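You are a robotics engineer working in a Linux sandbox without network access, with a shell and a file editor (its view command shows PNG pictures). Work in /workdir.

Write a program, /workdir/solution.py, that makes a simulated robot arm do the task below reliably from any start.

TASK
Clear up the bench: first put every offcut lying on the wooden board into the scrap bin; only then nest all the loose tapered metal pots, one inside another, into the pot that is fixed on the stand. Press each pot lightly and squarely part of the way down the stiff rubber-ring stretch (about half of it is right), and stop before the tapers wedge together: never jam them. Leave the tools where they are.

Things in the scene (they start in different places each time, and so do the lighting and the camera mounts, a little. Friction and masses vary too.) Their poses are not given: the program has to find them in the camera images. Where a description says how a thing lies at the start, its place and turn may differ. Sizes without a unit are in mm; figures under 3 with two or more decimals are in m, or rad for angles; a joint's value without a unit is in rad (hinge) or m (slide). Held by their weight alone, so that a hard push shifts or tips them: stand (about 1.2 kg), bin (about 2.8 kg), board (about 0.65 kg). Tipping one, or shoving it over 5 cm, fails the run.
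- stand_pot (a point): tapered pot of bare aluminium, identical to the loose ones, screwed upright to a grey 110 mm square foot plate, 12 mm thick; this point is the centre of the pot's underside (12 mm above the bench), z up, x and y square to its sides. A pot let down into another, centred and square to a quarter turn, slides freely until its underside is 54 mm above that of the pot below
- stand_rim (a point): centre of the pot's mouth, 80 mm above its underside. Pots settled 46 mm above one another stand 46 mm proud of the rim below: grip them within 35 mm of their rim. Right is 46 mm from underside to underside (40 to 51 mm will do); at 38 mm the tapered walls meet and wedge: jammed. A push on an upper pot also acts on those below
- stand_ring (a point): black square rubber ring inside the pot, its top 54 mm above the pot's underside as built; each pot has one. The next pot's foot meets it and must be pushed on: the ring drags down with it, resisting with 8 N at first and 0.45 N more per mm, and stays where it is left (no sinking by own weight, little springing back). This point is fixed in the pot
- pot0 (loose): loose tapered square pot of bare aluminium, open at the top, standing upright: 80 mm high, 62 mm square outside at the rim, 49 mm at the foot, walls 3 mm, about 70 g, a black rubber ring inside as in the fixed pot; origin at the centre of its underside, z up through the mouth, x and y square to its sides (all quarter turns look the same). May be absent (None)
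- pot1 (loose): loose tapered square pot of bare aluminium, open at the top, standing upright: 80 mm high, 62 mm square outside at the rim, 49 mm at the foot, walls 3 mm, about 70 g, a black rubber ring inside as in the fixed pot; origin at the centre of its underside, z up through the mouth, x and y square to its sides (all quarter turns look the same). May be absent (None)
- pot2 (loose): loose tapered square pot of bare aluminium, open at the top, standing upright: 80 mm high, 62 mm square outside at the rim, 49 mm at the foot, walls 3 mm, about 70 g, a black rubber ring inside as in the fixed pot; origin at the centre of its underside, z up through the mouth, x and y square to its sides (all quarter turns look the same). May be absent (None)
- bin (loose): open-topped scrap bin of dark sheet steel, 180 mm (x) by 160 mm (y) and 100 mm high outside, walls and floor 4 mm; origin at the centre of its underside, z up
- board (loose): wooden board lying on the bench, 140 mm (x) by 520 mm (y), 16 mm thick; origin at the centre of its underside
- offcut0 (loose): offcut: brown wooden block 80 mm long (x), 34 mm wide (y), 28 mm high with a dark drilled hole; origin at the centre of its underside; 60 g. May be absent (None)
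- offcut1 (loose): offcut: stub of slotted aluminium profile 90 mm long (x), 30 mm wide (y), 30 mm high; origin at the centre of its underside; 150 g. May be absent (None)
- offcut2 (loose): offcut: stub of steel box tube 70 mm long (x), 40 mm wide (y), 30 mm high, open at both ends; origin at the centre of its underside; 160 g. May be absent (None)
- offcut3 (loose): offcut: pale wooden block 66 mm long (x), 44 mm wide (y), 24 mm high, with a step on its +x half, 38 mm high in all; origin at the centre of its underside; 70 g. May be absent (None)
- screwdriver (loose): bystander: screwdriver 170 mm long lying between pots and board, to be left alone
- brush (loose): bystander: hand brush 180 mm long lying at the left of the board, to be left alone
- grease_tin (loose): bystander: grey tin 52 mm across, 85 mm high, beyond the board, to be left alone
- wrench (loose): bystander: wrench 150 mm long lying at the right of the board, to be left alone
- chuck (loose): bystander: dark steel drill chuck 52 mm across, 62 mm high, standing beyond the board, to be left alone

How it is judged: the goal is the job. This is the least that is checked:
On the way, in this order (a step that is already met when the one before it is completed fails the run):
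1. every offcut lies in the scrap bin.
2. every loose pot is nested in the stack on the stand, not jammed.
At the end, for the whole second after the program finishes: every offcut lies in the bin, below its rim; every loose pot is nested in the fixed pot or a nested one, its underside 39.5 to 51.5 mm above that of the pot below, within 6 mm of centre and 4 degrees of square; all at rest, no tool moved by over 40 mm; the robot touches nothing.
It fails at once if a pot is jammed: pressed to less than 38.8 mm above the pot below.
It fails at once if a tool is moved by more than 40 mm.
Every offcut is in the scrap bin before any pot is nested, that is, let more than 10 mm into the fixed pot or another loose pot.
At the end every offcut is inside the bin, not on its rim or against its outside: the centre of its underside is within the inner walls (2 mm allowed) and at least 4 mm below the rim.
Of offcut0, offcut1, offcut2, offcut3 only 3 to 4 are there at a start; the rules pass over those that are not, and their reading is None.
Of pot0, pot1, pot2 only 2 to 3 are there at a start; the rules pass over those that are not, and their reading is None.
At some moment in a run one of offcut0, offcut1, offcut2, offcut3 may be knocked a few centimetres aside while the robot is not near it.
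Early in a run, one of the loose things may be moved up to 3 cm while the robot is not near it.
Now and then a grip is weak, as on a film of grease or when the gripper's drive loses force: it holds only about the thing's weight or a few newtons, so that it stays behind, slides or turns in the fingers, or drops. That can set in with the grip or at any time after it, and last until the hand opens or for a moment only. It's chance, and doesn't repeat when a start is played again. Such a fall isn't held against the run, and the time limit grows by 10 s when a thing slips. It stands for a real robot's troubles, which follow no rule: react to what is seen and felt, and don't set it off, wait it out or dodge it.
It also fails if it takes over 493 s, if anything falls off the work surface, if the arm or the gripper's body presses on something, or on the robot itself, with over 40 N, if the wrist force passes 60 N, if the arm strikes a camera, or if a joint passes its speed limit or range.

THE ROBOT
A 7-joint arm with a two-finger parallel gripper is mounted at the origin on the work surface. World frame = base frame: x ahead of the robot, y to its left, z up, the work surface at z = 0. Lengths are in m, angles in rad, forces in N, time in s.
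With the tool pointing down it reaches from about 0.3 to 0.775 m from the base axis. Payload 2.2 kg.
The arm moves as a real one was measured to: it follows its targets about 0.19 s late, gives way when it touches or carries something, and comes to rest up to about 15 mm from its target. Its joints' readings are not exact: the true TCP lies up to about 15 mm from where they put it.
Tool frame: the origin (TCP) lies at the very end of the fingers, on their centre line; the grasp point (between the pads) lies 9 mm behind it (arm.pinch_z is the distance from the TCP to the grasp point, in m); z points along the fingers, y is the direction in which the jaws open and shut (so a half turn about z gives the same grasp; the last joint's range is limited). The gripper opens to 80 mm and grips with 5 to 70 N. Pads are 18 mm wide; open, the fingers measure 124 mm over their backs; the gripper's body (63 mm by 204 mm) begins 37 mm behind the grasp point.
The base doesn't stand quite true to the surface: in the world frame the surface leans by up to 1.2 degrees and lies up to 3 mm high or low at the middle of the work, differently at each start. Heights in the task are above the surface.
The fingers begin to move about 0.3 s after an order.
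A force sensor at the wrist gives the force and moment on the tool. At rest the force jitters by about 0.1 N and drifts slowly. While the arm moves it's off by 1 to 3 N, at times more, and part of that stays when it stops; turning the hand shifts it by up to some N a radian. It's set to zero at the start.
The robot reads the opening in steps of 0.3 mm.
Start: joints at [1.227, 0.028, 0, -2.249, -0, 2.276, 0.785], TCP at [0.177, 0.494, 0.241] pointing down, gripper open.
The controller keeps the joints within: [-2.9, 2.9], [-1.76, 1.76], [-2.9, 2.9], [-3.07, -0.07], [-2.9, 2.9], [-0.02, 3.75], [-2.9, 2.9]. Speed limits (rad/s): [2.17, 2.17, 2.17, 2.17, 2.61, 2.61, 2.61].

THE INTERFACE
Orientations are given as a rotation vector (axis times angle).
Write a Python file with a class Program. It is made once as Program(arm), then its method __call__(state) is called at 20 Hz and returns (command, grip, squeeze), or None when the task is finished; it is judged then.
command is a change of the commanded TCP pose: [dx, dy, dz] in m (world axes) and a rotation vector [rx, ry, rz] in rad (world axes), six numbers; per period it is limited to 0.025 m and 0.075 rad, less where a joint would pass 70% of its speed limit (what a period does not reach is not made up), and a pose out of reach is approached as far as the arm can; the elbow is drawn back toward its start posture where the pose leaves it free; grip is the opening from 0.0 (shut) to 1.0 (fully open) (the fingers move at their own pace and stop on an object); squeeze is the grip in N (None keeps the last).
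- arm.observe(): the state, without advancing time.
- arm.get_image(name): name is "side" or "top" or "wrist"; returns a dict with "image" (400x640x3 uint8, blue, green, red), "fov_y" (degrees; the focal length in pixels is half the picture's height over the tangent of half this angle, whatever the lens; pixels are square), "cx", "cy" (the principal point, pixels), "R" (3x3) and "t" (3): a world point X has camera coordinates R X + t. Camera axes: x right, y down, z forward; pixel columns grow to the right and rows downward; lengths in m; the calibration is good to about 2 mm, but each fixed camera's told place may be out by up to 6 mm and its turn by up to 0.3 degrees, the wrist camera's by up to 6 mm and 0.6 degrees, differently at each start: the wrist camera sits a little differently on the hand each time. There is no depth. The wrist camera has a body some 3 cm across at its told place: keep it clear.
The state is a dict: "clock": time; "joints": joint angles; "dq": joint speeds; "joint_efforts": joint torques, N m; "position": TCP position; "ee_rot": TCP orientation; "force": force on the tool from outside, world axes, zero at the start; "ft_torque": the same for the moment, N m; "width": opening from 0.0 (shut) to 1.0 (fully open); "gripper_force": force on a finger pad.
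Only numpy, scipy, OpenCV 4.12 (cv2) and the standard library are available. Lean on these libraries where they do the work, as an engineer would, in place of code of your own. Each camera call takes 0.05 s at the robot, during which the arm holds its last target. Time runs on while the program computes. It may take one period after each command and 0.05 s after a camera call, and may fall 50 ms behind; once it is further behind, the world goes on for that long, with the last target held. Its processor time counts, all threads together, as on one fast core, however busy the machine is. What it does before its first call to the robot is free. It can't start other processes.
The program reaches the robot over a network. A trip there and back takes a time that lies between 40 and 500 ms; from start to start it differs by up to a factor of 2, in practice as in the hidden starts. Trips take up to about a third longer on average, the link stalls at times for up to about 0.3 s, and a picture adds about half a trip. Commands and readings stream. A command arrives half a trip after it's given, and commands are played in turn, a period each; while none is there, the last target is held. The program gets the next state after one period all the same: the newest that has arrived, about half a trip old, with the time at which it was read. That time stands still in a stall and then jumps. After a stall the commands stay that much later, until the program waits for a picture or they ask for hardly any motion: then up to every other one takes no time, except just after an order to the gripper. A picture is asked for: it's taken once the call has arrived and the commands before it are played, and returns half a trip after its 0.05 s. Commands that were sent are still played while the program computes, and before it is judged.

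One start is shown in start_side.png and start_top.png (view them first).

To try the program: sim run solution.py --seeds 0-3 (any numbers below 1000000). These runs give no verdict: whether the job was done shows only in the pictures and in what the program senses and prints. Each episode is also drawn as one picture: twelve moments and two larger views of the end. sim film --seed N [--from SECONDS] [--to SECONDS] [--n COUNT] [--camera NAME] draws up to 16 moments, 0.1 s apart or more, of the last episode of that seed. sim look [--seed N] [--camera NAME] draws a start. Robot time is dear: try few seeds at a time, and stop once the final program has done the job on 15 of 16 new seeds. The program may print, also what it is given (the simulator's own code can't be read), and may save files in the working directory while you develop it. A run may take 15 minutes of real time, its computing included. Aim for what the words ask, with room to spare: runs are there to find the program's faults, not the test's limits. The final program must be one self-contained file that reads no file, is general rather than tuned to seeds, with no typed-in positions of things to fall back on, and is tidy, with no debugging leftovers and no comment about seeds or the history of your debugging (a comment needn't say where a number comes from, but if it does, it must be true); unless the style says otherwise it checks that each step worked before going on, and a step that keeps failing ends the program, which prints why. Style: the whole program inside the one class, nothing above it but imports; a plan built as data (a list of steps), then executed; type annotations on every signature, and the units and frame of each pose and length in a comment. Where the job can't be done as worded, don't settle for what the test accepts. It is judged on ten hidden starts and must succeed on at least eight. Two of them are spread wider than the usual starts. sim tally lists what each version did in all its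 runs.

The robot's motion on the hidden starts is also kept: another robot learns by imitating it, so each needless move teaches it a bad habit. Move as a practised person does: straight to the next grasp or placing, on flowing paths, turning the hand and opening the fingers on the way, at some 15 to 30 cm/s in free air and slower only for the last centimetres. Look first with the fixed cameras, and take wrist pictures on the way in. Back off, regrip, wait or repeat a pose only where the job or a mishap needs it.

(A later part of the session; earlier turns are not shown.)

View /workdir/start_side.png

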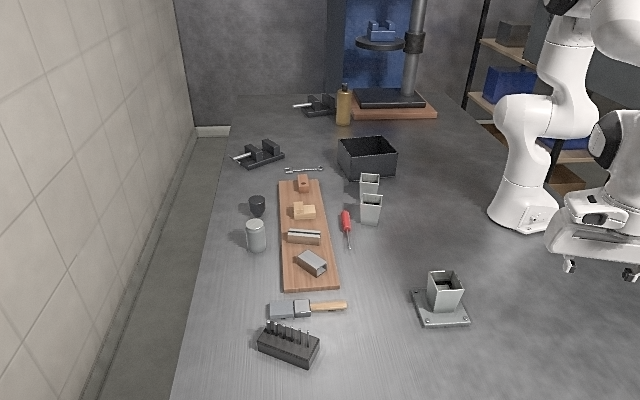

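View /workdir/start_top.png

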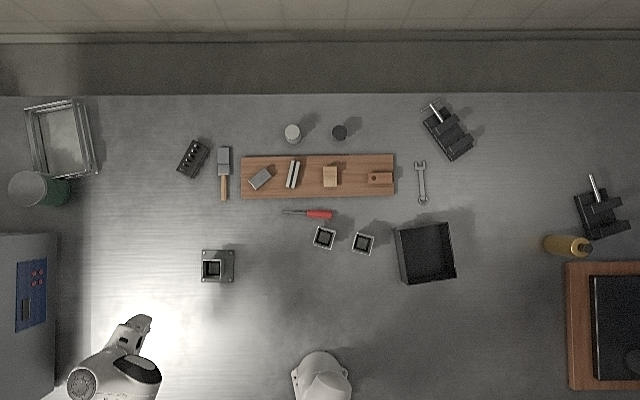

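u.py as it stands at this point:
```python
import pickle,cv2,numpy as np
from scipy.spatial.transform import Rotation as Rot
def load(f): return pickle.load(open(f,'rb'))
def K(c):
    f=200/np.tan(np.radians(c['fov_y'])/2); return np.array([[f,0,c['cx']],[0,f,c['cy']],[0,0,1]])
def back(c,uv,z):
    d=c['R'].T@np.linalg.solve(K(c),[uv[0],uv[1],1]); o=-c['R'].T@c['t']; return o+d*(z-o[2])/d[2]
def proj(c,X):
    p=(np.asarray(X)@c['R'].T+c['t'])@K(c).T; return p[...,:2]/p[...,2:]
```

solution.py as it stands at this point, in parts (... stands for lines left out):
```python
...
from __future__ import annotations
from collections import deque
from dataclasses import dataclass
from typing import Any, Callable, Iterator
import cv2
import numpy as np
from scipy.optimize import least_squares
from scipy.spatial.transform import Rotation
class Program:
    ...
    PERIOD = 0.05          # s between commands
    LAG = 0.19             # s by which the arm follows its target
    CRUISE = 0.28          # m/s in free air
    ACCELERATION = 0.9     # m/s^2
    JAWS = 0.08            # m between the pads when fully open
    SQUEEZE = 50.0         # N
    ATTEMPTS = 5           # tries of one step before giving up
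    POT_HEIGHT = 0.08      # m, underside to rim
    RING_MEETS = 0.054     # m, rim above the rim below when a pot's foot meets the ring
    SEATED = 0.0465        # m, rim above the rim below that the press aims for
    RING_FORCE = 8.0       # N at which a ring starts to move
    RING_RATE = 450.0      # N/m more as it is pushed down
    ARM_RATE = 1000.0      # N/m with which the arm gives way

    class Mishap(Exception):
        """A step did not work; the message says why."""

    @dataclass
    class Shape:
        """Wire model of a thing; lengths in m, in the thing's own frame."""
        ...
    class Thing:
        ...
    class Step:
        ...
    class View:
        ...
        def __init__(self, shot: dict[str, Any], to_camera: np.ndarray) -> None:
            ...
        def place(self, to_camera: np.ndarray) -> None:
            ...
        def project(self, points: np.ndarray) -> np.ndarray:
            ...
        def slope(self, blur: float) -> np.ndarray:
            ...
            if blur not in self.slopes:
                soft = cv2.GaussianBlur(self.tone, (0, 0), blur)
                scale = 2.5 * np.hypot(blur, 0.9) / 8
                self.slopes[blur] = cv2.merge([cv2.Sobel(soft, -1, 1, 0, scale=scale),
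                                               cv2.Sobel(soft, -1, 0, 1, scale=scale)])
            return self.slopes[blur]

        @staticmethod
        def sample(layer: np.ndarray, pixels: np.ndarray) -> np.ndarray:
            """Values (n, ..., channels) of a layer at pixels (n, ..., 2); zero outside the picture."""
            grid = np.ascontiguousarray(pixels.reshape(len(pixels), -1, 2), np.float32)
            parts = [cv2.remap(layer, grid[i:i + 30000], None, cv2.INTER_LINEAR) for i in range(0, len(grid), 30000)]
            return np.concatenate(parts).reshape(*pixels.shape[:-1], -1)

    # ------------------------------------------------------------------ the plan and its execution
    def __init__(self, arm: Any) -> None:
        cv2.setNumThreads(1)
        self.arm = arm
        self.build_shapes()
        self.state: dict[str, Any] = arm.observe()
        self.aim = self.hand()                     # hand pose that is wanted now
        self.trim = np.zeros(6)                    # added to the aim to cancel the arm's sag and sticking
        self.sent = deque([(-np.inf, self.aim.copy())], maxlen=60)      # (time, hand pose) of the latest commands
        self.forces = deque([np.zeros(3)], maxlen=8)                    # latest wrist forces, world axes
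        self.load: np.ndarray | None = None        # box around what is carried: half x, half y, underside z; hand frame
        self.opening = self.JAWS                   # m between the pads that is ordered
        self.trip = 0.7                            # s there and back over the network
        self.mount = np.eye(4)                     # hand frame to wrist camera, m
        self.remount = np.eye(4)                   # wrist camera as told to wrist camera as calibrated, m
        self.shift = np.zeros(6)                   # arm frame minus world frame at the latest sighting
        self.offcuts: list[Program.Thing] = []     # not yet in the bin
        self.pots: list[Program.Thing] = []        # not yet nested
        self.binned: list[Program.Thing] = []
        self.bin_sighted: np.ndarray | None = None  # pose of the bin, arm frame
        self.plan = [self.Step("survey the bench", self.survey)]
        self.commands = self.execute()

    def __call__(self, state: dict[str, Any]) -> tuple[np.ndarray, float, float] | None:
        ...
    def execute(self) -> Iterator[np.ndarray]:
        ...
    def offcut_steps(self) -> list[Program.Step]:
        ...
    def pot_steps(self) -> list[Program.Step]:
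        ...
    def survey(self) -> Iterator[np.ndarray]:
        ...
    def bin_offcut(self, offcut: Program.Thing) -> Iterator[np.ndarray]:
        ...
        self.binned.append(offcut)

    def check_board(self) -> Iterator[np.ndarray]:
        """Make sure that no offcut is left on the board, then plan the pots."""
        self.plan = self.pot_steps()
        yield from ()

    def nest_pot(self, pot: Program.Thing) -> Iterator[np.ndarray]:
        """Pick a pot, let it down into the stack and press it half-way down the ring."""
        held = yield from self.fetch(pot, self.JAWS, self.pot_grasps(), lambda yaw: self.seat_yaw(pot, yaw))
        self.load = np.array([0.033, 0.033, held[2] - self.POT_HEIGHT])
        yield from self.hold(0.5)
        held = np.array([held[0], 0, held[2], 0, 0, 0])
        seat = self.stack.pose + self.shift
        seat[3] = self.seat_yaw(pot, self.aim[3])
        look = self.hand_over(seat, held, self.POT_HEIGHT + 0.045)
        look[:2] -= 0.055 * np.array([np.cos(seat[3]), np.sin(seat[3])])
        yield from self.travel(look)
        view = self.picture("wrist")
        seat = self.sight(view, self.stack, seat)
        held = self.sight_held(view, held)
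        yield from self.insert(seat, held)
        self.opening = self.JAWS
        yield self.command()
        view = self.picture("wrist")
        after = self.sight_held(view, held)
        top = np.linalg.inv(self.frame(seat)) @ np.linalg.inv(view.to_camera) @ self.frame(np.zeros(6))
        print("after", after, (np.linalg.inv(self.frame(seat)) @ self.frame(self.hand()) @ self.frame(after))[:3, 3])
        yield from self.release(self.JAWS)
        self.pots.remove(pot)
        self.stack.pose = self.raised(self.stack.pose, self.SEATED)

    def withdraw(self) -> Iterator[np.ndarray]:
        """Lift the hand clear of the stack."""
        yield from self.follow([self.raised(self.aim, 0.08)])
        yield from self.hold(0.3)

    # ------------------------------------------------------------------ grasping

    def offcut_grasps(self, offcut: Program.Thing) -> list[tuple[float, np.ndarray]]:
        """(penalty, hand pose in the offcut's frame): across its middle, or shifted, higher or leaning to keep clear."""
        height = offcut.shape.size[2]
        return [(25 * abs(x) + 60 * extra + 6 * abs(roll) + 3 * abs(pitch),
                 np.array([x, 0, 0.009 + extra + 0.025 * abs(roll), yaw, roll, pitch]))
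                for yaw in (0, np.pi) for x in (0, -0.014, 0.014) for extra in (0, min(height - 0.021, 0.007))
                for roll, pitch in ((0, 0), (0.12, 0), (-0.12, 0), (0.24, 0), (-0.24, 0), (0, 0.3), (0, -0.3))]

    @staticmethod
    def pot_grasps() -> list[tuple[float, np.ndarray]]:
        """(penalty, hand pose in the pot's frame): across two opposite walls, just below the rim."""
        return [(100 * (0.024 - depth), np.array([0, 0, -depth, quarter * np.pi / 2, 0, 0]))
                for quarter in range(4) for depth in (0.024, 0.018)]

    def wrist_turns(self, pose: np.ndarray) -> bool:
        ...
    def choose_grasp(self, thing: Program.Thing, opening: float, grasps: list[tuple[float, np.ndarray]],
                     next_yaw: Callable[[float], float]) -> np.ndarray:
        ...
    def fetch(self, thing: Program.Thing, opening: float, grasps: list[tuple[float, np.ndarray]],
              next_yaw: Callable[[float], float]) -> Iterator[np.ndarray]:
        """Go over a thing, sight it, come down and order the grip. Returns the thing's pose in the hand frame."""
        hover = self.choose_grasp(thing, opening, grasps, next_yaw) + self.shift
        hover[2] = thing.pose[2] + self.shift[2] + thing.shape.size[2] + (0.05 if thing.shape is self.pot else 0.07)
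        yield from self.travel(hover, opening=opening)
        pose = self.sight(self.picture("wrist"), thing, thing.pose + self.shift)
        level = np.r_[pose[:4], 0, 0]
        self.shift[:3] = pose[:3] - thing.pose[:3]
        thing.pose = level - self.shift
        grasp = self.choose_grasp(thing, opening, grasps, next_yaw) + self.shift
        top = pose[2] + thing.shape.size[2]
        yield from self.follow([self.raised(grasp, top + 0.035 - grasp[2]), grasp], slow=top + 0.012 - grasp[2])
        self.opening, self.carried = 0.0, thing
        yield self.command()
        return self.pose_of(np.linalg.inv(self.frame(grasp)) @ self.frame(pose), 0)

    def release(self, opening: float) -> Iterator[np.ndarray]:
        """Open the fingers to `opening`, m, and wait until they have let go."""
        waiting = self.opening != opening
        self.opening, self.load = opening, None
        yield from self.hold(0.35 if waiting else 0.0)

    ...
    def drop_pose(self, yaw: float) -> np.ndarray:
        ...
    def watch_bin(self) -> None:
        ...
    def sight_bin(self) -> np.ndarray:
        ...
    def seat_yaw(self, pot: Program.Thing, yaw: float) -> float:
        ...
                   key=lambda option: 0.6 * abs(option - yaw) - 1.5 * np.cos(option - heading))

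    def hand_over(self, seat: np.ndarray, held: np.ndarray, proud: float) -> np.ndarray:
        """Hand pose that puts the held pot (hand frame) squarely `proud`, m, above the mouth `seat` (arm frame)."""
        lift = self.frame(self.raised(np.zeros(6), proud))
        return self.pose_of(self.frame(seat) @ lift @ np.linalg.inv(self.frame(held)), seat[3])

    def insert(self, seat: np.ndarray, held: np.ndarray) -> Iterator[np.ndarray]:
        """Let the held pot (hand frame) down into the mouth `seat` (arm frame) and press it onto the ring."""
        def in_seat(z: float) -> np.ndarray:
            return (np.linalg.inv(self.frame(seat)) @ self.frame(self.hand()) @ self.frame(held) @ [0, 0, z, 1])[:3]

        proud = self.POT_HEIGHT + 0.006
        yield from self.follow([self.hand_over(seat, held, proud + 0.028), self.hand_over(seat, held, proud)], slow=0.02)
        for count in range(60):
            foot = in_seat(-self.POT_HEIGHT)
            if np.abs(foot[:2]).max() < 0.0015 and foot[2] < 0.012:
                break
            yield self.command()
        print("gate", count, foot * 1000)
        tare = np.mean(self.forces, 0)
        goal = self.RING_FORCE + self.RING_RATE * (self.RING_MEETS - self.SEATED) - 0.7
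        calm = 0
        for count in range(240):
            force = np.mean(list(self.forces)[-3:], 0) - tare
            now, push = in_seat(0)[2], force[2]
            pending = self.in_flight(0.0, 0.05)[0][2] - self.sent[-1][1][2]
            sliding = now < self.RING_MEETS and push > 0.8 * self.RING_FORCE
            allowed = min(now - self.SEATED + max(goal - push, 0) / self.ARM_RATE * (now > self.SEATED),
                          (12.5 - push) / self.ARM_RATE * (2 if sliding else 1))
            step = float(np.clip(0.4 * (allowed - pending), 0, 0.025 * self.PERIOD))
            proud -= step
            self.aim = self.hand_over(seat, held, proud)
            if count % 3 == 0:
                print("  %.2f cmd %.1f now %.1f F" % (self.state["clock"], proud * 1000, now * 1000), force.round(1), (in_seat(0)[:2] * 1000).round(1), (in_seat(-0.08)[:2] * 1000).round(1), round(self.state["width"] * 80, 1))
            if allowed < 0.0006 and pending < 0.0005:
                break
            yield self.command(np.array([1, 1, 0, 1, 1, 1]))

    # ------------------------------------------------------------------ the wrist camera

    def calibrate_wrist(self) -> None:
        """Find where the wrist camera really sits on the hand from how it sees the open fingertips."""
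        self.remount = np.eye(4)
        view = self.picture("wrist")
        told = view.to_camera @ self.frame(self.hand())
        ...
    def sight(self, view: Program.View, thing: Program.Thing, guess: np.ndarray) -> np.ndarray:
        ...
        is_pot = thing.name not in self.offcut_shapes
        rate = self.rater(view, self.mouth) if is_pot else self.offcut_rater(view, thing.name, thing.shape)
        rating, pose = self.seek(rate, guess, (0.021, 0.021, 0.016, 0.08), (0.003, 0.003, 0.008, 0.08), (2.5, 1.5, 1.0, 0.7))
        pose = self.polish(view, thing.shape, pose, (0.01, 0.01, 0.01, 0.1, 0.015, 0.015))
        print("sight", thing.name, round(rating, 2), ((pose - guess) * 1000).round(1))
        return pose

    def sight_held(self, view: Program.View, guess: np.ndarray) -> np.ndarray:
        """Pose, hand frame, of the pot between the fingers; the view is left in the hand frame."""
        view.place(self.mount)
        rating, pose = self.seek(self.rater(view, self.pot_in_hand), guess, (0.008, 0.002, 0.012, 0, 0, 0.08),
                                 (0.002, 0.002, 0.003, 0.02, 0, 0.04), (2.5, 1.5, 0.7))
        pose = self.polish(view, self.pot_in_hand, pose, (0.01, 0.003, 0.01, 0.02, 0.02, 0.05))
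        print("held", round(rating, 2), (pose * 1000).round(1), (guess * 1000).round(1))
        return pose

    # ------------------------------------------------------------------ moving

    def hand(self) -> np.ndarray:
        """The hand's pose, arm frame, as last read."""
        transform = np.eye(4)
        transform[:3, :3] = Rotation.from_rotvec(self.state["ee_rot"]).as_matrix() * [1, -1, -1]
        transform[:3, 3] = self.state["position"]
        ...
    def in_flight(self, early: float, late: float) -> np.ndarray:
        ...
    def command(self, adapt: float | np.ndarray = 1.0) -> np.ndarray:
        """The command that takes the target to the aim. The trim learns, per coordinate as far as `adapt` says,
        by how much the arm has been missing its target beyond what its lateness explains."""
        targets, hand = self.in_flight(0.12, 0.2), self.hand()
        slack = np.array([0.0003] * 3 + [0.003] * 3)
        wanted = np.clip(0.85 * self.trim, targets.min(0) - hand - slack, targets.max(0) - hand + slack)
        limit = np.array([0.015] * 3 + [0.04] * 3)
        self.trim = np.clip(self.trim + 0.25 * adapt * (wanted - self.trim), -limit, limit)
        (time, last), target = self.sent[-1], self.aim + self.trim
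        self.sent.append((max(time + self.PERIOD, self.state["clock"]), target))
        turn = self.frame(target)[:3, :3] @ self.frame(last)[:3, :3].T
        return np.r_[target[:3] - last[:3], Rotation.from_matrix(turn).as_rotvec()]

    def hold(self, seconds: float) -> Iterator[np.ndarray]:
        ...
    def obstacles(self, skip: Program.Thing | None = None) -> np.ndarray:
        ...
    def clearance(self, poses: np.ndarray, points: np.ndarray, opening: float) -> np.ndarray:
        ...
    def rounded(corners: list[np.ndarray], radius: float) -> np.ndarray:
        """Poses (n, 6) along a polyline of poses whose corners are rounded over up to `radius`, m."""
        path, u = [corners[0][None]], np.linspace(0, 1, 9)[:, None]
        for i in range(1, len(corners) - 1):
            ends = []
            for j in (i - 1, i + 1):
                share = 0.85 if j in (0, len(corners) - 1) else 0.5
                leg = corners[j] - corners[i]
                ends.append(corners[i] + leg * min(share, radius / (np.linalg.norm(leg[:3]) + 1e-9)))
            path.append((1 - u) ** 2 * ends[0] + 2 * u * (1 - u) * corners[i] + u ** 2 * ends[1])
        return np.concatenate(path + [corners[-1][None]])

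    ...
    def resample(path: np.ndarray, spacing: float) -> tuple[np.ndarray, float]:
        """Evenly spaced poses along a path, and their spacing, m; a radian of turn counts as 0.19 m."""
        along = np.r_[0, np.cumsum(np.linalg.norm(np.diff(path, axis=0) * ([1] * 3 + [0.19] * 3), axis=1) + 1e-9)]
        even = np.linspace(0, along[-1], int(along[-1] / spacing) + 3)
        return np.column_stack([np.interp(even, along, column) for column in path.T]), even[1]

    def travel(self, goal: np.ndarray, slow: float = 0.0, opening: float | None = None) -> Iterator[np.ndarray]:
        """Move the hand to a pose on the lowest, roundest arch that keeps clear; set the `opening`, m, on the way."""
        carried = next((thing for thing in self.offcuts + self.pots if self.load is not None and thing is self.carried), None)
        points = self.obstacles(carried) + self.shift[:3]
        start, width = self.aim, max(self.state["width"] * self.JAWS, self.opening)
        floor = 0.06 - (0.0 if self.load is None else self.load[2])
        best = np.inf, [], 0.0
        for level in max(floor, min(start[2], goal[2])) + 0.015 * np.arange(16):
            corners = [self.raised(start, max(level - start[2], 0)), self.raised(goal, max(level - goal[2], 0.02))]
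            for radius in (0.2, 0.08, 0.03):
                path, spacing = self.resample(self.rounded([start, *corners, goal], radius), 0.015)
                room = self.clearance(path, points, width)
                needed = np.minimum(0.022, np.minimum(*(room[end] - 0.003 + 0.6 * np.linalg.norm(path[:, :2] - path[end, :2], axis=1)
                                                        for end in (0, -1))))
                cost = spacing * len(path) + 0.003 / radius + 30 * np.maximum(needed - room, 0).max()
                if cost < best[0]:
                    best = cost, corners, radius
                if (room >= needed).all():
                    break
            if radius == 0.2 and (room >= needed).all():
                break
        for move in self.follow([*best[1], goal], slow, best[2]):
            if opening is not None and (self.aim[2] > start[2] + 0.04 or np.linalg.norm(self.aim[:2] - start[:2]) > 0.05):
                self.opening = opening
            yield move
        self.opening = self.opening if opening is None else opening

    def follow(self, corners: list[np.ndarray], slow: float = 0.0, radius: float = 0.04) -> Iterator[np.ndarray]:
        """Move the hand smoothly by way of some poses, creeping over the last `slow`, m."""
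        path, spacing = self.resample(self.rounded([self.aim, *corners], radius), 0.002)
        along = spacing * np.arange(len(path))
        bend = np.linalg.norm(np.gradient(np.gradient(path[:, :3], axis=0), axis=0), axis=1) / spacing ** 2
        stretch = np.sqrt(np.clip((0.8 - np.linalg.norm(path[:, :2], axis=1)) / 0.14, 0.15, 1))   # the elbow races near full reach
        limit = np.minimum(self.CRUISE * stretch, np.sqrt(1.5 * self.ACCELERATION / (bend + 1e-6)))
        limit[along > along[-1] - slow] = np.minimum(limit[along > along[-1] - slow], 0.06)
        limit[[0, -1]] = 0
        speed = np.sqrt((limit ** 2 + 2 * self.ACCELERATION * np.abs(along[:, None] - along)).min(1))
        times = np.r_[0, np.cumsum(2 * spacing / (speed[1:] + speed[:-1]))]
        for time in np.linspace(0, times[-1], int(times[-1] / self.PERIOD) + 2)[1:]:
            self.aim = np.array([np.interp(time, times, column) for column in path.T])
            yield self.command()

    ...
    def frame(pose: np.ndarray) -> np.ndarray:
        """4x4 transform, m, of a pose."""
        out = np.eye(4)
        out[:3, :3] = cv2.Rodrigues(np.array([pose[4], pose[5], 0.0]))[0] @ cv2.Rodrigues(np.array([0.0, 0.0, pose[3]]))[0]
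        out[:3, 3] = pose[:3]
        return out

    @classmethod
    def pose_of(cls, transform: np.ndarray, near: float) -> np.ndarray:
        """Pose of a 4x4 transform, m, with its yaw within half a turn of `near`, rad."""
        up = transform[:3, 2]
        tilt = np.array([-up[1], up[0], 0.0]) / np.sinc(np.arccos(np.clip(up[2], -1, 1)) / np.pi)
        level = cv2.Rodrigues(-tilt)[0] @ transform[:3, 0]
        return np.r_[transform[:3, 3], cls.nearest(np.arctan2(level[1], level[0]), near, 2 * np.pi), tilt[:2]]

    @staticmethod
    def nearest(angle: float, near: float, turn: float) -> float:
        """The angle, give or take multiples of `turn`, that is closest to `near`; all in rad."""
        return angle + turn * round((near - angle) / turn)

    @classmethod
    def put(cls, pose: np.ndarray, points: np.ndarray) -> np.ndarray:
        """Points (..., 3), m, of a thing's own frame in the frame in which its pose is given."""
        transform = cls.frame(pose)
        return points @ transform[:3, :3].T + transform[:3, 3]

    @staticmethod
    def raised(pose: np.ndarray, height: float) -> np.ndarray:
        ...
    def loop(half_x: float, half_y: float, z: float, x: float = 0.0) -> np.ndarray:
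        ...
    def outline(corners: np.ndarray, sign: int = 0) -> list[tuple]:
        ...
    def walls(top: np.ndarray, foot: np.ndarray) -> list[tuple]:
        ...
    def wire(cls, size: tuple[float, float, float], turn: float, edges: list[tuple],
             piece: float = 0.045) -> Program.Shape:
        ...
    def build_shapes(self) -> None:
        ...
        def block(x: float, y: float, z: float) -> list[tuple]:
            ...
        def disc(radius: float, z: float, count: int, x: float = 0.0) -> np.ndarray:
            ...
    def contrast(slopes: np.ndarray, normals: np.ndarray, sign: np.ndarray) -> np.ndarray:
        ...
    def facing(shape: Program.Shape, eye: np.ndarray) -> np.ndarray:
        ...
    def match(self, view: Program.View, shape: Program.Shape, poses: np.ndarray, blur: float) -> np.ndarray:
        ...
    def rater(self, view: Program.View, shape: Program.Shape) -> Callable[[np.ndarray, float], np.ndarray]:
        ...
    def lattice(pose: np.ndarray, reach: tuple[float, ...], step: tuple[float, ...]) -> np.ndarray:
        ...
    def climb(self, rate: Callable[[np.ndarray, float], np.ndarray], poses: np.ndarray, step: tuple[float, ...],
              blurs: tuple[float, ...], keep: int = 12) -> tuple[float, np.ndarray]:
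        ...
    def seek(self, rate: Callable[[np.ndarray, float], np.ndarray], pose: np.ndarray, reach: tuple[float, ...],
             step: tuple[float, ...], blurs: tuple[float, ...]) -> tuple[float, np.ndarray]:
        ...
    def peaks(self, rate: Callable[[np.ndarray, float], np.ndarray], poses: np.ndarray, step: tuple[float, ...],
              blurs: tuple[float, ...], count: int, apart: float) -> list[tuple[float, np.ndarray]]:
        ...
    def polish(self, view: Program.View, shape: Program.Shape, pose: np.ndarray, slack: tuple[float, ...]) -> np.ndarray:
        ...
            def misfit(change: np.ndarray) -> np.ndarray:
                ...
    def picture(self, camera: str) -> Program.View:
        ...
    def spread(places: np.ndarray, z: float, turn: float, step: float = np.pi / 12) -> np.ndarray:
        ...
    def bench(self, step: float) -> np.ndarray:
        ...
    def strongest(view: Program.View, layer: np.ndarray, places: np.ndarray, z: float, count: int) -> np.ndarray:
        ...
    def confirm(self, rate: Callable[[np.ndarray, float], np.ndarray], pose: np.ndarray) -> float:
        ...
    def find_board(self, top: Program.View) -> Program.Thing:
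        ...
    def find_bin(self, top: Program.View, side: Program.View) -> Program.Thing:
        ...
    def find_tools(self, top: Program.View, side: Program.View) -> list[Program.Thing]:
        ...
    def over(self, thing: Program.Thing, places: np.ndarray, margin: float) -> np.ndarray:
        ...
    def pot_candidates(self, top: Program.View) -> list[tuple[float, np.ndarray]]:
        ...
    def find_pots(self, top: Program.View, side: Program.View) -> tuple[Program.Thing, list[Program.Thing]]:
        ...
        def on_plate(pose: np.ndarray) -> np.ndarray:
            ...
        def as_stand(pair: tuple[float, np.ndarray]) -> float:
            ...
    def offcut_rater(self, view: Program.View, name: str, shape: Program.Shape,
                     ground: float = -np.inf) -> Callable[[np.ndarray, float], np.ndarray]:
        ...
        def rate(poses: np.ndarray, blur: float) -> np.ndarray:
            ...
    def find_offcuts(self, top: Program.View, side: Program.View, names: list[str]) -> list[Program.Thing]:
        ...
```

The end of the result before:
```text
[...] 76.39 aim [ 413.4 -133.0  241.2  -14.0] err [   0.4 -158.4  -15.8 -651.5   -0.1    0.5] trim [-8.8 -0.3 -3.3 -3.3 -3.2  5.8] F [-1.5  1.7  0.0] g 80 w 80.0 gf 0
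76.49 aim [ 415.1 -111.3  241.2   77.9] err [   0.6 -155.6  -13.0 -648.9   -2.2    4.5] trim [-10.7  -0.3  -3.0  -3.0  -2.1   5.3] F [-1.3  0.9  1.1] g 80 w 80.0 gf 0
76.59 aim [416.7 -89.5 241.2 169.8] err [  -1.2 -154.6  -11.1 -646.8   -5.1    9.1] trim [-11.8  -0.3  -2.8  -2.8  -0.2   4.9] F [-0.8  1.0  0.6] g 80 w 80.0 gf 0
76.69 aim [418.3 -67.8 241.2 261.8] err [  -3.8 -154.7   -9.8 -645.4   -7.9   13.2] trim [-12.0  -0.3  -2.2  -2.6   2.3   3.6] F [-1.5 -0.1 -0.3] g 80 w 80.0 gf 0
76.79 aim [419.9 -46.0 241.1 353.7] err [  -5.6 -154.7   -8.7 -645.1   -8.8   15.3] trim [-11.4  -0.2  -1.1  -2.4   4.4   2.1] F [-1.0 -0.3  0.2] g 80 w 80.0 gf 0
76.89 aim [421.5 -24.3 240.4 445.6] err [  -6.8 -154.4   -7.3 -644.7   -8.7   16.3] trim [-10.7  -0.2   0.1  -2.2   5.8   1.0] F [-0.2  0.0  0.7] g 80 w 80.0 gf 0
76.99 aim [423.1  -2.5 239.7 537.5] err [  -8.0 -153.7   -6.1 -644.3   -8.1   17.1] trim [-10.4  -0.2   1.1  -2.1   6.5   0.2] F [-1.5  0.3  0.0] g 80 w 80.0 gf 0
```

```bash
cd /workdir; cat > ident.py <<'E'
from u import *
import sys
from solution import Program as P
np.set_printoptions(suppress=True,precision=3,linewidth=220)
DH=[(0,.333,0),(0,0,-1),(0,.316,1),(.0825,0,1),(-.0825,.384,-1),(0,0,1),(.088,0,1)]
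def fk(q):
    T=np.eye(4);Z=[];O=[]
    for (a,d,s),t in zip(DH,q):
        ca,sa=(1,0) if s==0 else (0,s);c,n=np.cos(t),np.sin(t)
        T=T@np.array([[c,-n,0,a],[n*ca,c*ca,-sa,-sa*d],[n*sa,c*sa,ca,ca*d],[0,0,0,1]]);Z.append(T[:3,2]);O.append(T[:3,3])
    p=T[:3,3]+T[:3,2]*.2192; R=T[:3,:3]@Rot.from_euler('z',-np.pi/4).as_matrix()
    Z=np.array(Z);return p,R,np.vstack([np.cross(Z,p-np.array(O)).T,Z.T])
def prep(f):
    log,pics,fits=load(f)
    t=np.array([l['clock'] for l in log]);q=np.array([l['joints'] for l in log]);
    ts=t.copy()
    # the command logged with state i was given after any picture taken in that call
    pt=np.array([p['st']['clock'] for p in pics])
    for i in range(len(t)):
        nxt=t[i+1] if i+1<len(t) else t[i]+.05
        m=pt[(pt>t[i])&(pt<=nxt+1e-9)]
        ts[i]=max(ts[i-1]+.05 if i else 0,m.max() if len(m) and nxt-t[i]>.3 else t[i])
    qc=[];c=q[0].copy()
    for l in log:
        H=P.frame(l['aim']+l['trim']);Rd=H[:3,:3]*[1,-1,-1]
        for _ in range(3):
            p,R,J=fk(c);Jp=np.linalg.pinv(J);c=c+Jp@np.r_[H[:3,3]-p,Rot.from_matrix(Rd@R.T).as_rotvec()]
        c=c+(np.eye(7)-Jp@J)@(q[0]-c)*.05
        qc.append(c)
    return log,t,ts,q,np.array(qc)
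if __name__=='__main__':
    log,t,ts,q,qc=prep(f'data/r{sys.argv[1]}.pkl')
    print(fk(q[0])[0]-log[0]['position'])
    a,b=map(float,sys.argv[2:4]);dl=float(sys.argv[4])
    W,H=1800,260;im=np.full((H*7,W,3),255,np.uint8);m=(t>a)&(t<b);X=((t[m]-a)/(b-a)*W)
    dq=np.array([l['dq'] for l in log])
    for j in range(7):
        c=qc[np.maximum(np.searchsorted(ts,t[m]-dl)-1,0),j]
        for y,col in((0*X,(0,0,0)),(0*X+.01*4000,(200,200,200)),(0*X-.01*4000,(200,200,200)),(np.clip((c-q[m,j])*4000,-125,125),(0,0,255)),(np.clip(dq[m,j]*400,-125,125),(255,0,0))):
            cv2.polylines(im,[np.c_[X,H*j+H/2-y].astype(np.int32)],False,col,1)
    cv2.imwrite('pics/a.png',im)
E
python3 ident.py 1 37 76 0.7
```

View /workdir/pics/a.png

```text
[ 0. -0.  0.]
```

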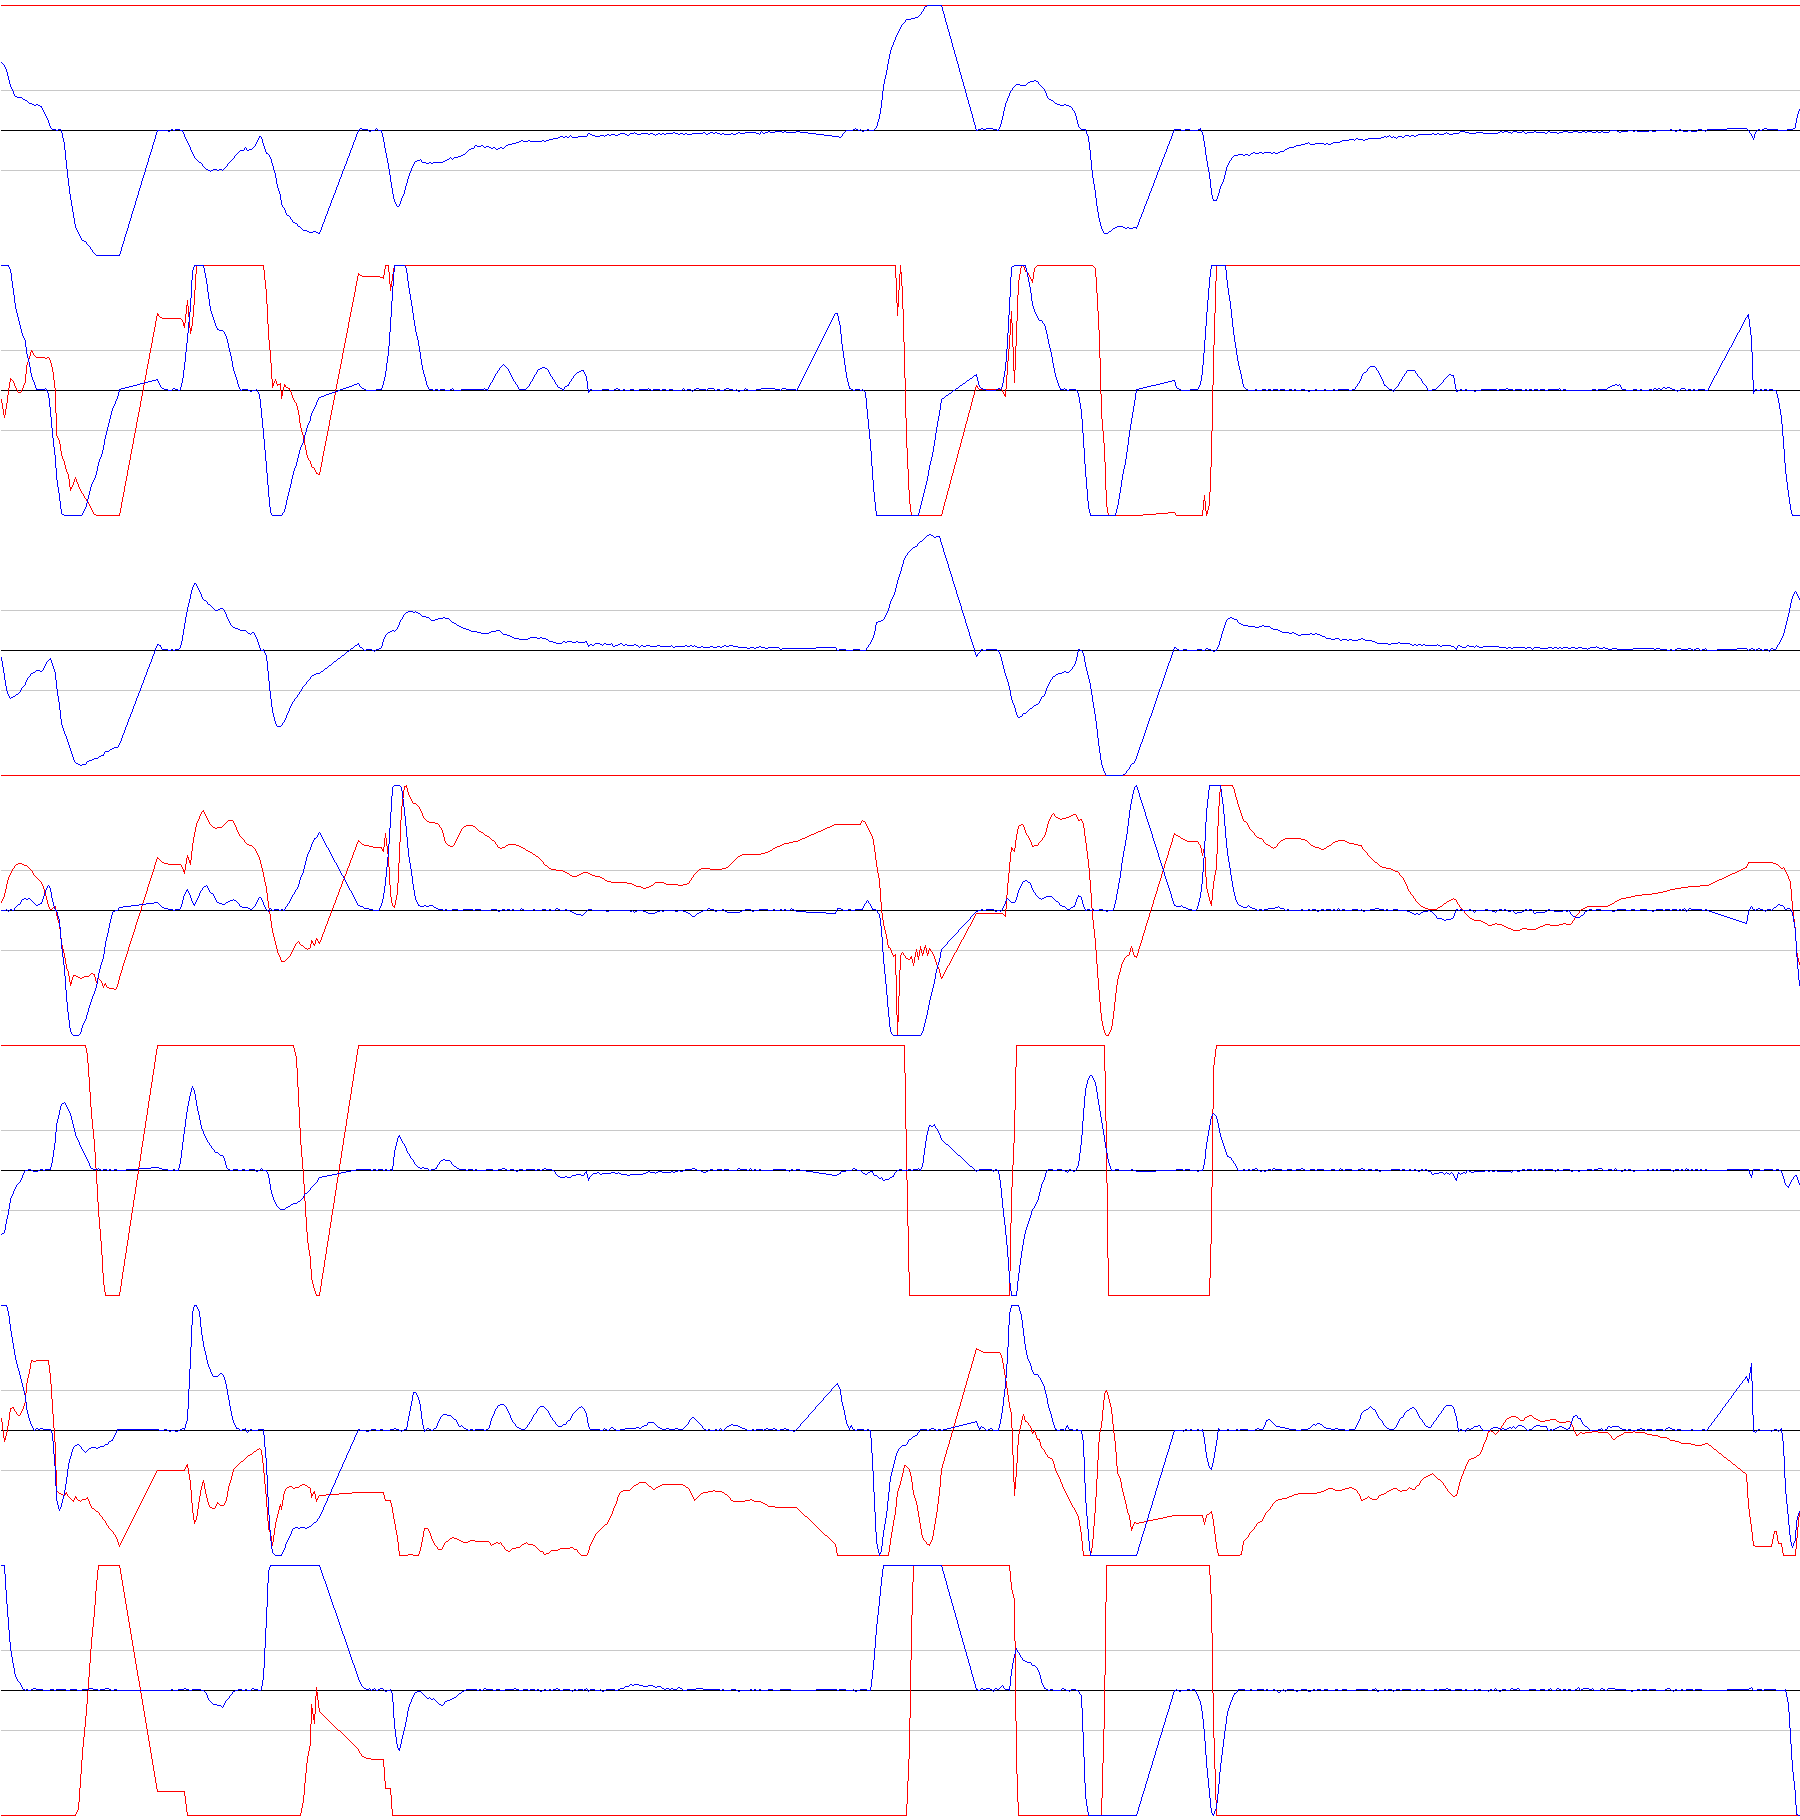

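```bash
cd /workdir; cat > ident2.py <<'E'
from ident import *
from scipy.optimize import least_squares
def data(f,dl):
    log,t,ts,q,qc=prep(f)
    S=np.array([l['aim']+l['trim'] for l in log]);dq=np.array([l['dq'] for l in log]);F=np.array([l['force'] for l in log])
    s=np.zeros_like(q)
    for i in range(1,len(q)): s[i]=np.clip(s[i-1]+(q[i]-q[i-1])/.0008,-1,1)
    R=[]
    for i in range(len(t)):
        if np.linalg.norm(F[i])>3.5 or abs(F[i,2])>1.5: continue
        tt=t[i]-dl;k=np.searchsorted(ts,tt)-1
        if k<5 or k>len(t)-6: continue
        w=np.clip((tt-ts[k])/.05,0,1);c=S[k-1]*(1-w)+S[k]*w
        sp=np.abs(S[k+2]-S[k-4])[:3].max()/.3
        if sp>.07 or np.abs(dq[i]).max()>.25: continue
        p,Rm,J=fk(q[i]);H=P.frame(c)
        R.append((np.r_[H[:3,3]-p,Rot.from_matrix((H[:3,:3]*[1,-1,-1])@Rm.T).as_rotvec()],J,s[i],dq[i],q[i]))
    return [np.array(x) for x in zip(*R)]
e,J,s,dq,q=data('data/r1.pkl',.6)
w=np.array([1e3]*3+[200]*3);print(len(e),(e*w).std(0))
def m1(x): return np.einsum('nij,nj->ni',J,x[:7]*s+x[7:14]*dq+x[14:21])
r=least_squares(lambda x:((m1(x)-e)*w).ravel(),np.zeros(21),loss='soft_l1');print(r.x.reshape(3,7),((m1(r.x)-e)*w).std(0))
Kq=np.array([40,30,50,25,35,25,10.])
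def m2(x):
    Kx=np.diag([np.exp(x[21])]*3+[np.exp(x[22])]*3);K=np.diag(Kq)+J.transpose(0,2,1)@Kx@J
    return np.einsum('nij,nj->ni',J,np.linalg.solve(K,(x[:7]*s+x[14:21])[...,None])[...,0]+x[7:14]*dq)
r=least_squares(lambda x:((m2(x)-e)*w).ravel(),np.r_[np.zeros(21),6.6,2.7],loss='soft_l1');print(r.x[:21].reshape(3,7),np.exp(r.x[21:]),((m2(r.x)-e)*w).std(0))
E
python3 ident2.py
```

```text
492 [2.067 2.993 2.51  2.14  2.163 1.54 ]
[[ 0.001  0.005 -0.     0.002  0.008  0.007  0.012]
 [ 0.173  0.067  0.153  0.085  0.088  0.057  0.084]
 [-0.006  0.003  0.007  0.006  0.003  0.004  0.002]] [1.694 1.393 1.894 1.34  1.257 1.078]
[[ 0.247  0.558  0.193  0.461  0.5    0.565  0.256]
 [ 0.129  0.05   0.111  0.072  0.074  0.049  0.072]
 [-0.078 -0.526  0.511  0.549  0.04   0.304  0.083]] [364.189  11.336] [1.427 1.197 1.41  1.07  1.155 0.951]
```

```bash
cd /workdir; python3 - <<'E'
s=open('solution.py').read()
def rep(a,b,new):
    global s
    i=s.index(a);j=s.index(b,i);s=s[:i]+new+s[j:]
rep("    def nest_pot(","    # ------------------------------------------------------------------ grasping",'''    def nest_pot(self, pot: Program.Thing) -> Iterator[np.ndarray]:
        """Pick a pot and let it down into the stack; then press it home."""
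        yield from self.fetch(pot, self.JAWS, self.pot_grasps(), lambda yaw: self.seat_yaw(pot, yaw))
        yield from self.hold(0.45)
        self.load, self.rise = np.array([0.033, 0.033, 0.02 - self.POT_HEIGHT]), 0.01
        seat = self.stack.pose + self.shift
        seat[3] = self.seat_yaw(pot, self.aim[3])
        look = self.hand_over(seat, self.raised(np.zeros(6), self.POT_GRIP), self.POT_HEIGHT + 0.045)
        look[:2] -= 0.048 * np.array([np.cos(seat[3]), np.sin(seat[3])])
        yield from self.travel(look)
        view = self.picture("wrist")
        seat = self.sight(view, self.stack, seat)
        held = self.sight_held(view, self.grip_depth())
        yield from self.line_up(seat, held)
        yield from self.press(seat, held)
        self.carried, self.opening = None, self.JAWS
        yield self.command(0.0)
        view = self.picture("wrist")
        hand = np.linalg.inv(view.to_camera) @ self.mount
        after = self.sight_held(view, self.grip_depth() * 0 + held[2])
        print("after", (np.linalg.inv(self.frame(seat)) @ hand @ self.frame(after))[:3, 3] * 1000)
        self.load, self.rise = None, after[2] + 0.008
        self.pots.remove(pot)
        self.stack.pose = self.raised(np.r_[seat[:4], 0, 0] - self.shift, self.SEATED)

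    def withdraw(self) -> Iterator[np.ndarray]:
        """Lift the hand clear of the stack."""
        yield from self.follow([self.raised(self.aim, 0.08)])
        yield from self.hold(0.2)

''')
rep("    def insert(","    # ------------------------------------------------------------------ the wrist camera",'''    def pot_over(self, seat: np.ndarray, held: np.ndarray, depth: float = 0.0) -> np.ndarray:
        """Where the point `depth`, m, below the held pot's mouth is now, in the frame of the mouth `seat`."""
        return (np.linalg.inv(self.frame(seat)) @ self.frame(self.hand()) @ self.frame(held) @ [0, 0, -depth, 1])[:3]

    def line_up(self, seat: np.ndarray, held: np.ndarray) -> Iterator[np.ndarray]:
        """Bring the foot of the held pot (hand frame) down to just above the mouth `seat` (arm frame), centred."""
        proud = self.POT_HEIGHT + 0.03
        yield from self.follow([self.hand_over(seat, held, proud + 0.008), self.hand_over(seat, held, proud)], radius=0.02, arrive=0.02)
        for count in range(100):
            foot = self.pot_over(seat, held, self.POT_HEIGHT)
            if proud <= self.POT_HEIGHT + 0.004 and np.abs(foot[:2]).max() < 0.0022:
                print("gate", count, foot * 1000)
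                return
            proud = max(proud - 0.02 * self.PERIOD, self.POT_HEIGHT + 0.004)
            self.aim = self.hand_over(seat, held, proud)
            yield self.command()
        print("gate fail", foot * 1000)

    def press(self, seat: np.ndarray, held: np.ndarray) -> Iterator[np.ndarray]:
        """Push the held pot (hand frame) down in the mouth `seat` (arm frame) until it is seated, then ease off."""
        tare, free_trim = np.mean(self.forces, 0), self.trim.copy()
        proud = (np.linalg.inv(self.frame(seat)) @ self.frame(self.aim) @ self.frame(held))[2, 3]
        for count in range(300):
            force = np.mean(list(self.forces)[-3:], 0) - tare
            now, push = self.pot_over(seat, held)[2], force[2]
            if push < 3:
                free_trim = self.trim.copy()
            if count % 4 == 0:
                print("  %.2f cmd %.1f now %.1f F" % (self.state["clock"], proud * 1000, now * 1000), force.round(1), (self.pot_over(seat, held)[:2] * 1000).round(1), (self.pot_over(seat, held, 0.08)[:2] * 1000).round(1), round(self.state["width"] * 80, 1))
            if now < self.SEATED + 0.0015 or push > 17:
                break
            speed = 0.02 if proud > self.RING_MEETS - 0.016 else np.clip(2 * (now - self.SEATED - 0.001), 0.005, 0.01)
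            proud -= speed * self.PERIOD
            self.aim = self.hand_over(seat, held, proud)
            yield self.command(np.array([1, 1, 0, 1, 1, 1]))
        loaded_trim = self.trim
        for share in np.arange(1, 7) / 6:
            self.aim = self.hand_over(seat, held, proud + share * (self.SEATED - 0.001 - proud))
            self.trim = loaded_trim + share * (free_trim - loaded_trim)
            yield self.command(0.0)

''')
rep("    def sight_held(","    # ------------------------------------------------------------------ moving",'''    def grip_depth(self) -> float:
        """How far, m, the held pot's rim is above the TCP, roughly: its taper shows in the fingers' opening."""
        return float(np.clip(0.023 + (0.0599 - self.state["width"] * self.JAWS) * 80 / 13, 0.01, 0.045))

    def sight_held(self, view: Program.View, depth: float) -> np.ndarray:
        """Pose, hand frame, of the pot between the fingers, its rim about `depth`, m, above the TCP."""
        view.place(self.mount)
        rating, pose = self.seek(self.rater(view, self.pot_in_hand), self.raised(np.zeros(6), depth),
                                 (0.01, 0, 0.009, 0, 0, 0.08), (0.001, 0.001, 0.003, 0, 0, 0.04), (2.5, 1.5, 0.7))
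        pose = self.polish(view, self.pot_in_hand, pose, (0.01, 0.003, 0.01, 0.02, 0.02, 0.05))
        print("held", round(rating, 2), (pose * 1000).round(1), round(depth * 1000, 1))
        return pose

''')
s=s.replace('''        wanted = np.clip(0.85 * self.trim, targets.min(0) - hand - slack, targets.max(0) - hand + slack)
''','''        wanted = 0.85 * self.trim
        if np.linalg.norm((targets[-1] - targets[0]) * self.METRIC) < 0.028:   # at speed, the joints' lags blur the miss
            wanted = np.clip(wanted, targets.min(0) - hand - slack, targets.max(0) - hand + slack)
''')
s=s.replace("* ([1] * 3 + [0.19] * 3)","* cls.METRIC").replace('''    @staticmethod
    def resample(path''','''    @classmethod
    def resample(cls, path''').replace("; a radian of turn counts as 0.19 m.",".")
s=s.replace('''    ARM_RATE = 1000.0      # N/m with which the arm gives way
''','''    POT_GRIP = 0.024       # m, a held pot's rim above the TCP
    METRIC = np.array([1, 1, 1, 0.19, 0.19, 0.19])   # m of path that a unit of each pose coordinate counts as
''').replace('''    RING_FORCE = 8.0       # N at which a ring starts to move
    RING_RATE = 450.0      # N/m more as it is pushed down
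''','')
s=s.replace('''        self.load: np''','''        self.rise = 0.0                            # m that the next journey must go straight up at first
        self.carried: Program.Thing | None = None
        self.load: np''')
s=s.replace('''        carried = next((thing for thing in self.offcuts + self.pots if self.load is not None and thing is self.carried), None)
        points = self.obstacles(carried) + self.shift[:3]
        start, width = self.aim, max(self.state["width"] * self.JAWS, self.opening)
''','''        points = self.obstacles(self.carried) + self.shift[:3]
        start, self.rise = self.raised(self.aim, self.rise), 0.0
        width = self.opening if self.carried is None else self.carried.shape.size[1]
''')
s=s.replace("corners = [self.raised(start, max(level - start[2], 0)),","corners = [self.raised(start, max(level - start[2], 0.015 * (start[2] < 0.2))),")
s=s.replace("self.follow([*best[1], goal], slow, best[2])","self.follow([start, *best[1], goal], slow, best[2])")
s=s.replace("(self.aim[2] > start[2] + 0.04 or np.linalg.norm(self.aim[:2] - start[:2]) > 0.05)","np.linalg.norm(self.aim[:3] - start[:3]) > 0.06")
s=s.replace("slow: float = 0.0, radius: float = 0.04) ->","slow: float = 0.0, radius: float = 0.04,\n               arrive: float = 0.0) ->").replace("limit[[0, -1]] = 0","limit[[0, -1]] = 0, arrive")
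s=s.replace("share = 0.85 if j in (0, len(corners) - 1) else 0.5","share = 0.5 if j not in (0, len(corners) - 1) and corners[j][:2].tolist() != corners[i][:2].tolist() else 0.85")
s=s.replace('''        waiting = self.opening != opening
        self.opening, self.load = opening, None
        yield from self.hold(0.35 if waiting else 0.0)''','''        self.opening, self.load, self.carried, self.rise = opening, None, None, 0.01
        yield from self.hold(0.3)''')
s=s.replace('''        self.opening, self.carried = 0.0, thing
        yield self.command()
        return self.pose_of(np.linalg.inv(self.frame(grasp)) @ self.frame(pose), 0)
''','''        self.opening, self.carried = 0.0, thing
        yield self.command()
''').replace(" Returns the thing's pose in the hand frame.","")
open('solution.py','w').write(s)
E
grep -n "share = " solution.py
```

```text
476:                share = 0.5 if j not in (0, len(corners) - 1) and corners[j][:2].tolist() != corners[i][:2].tolist() else 0.85
```

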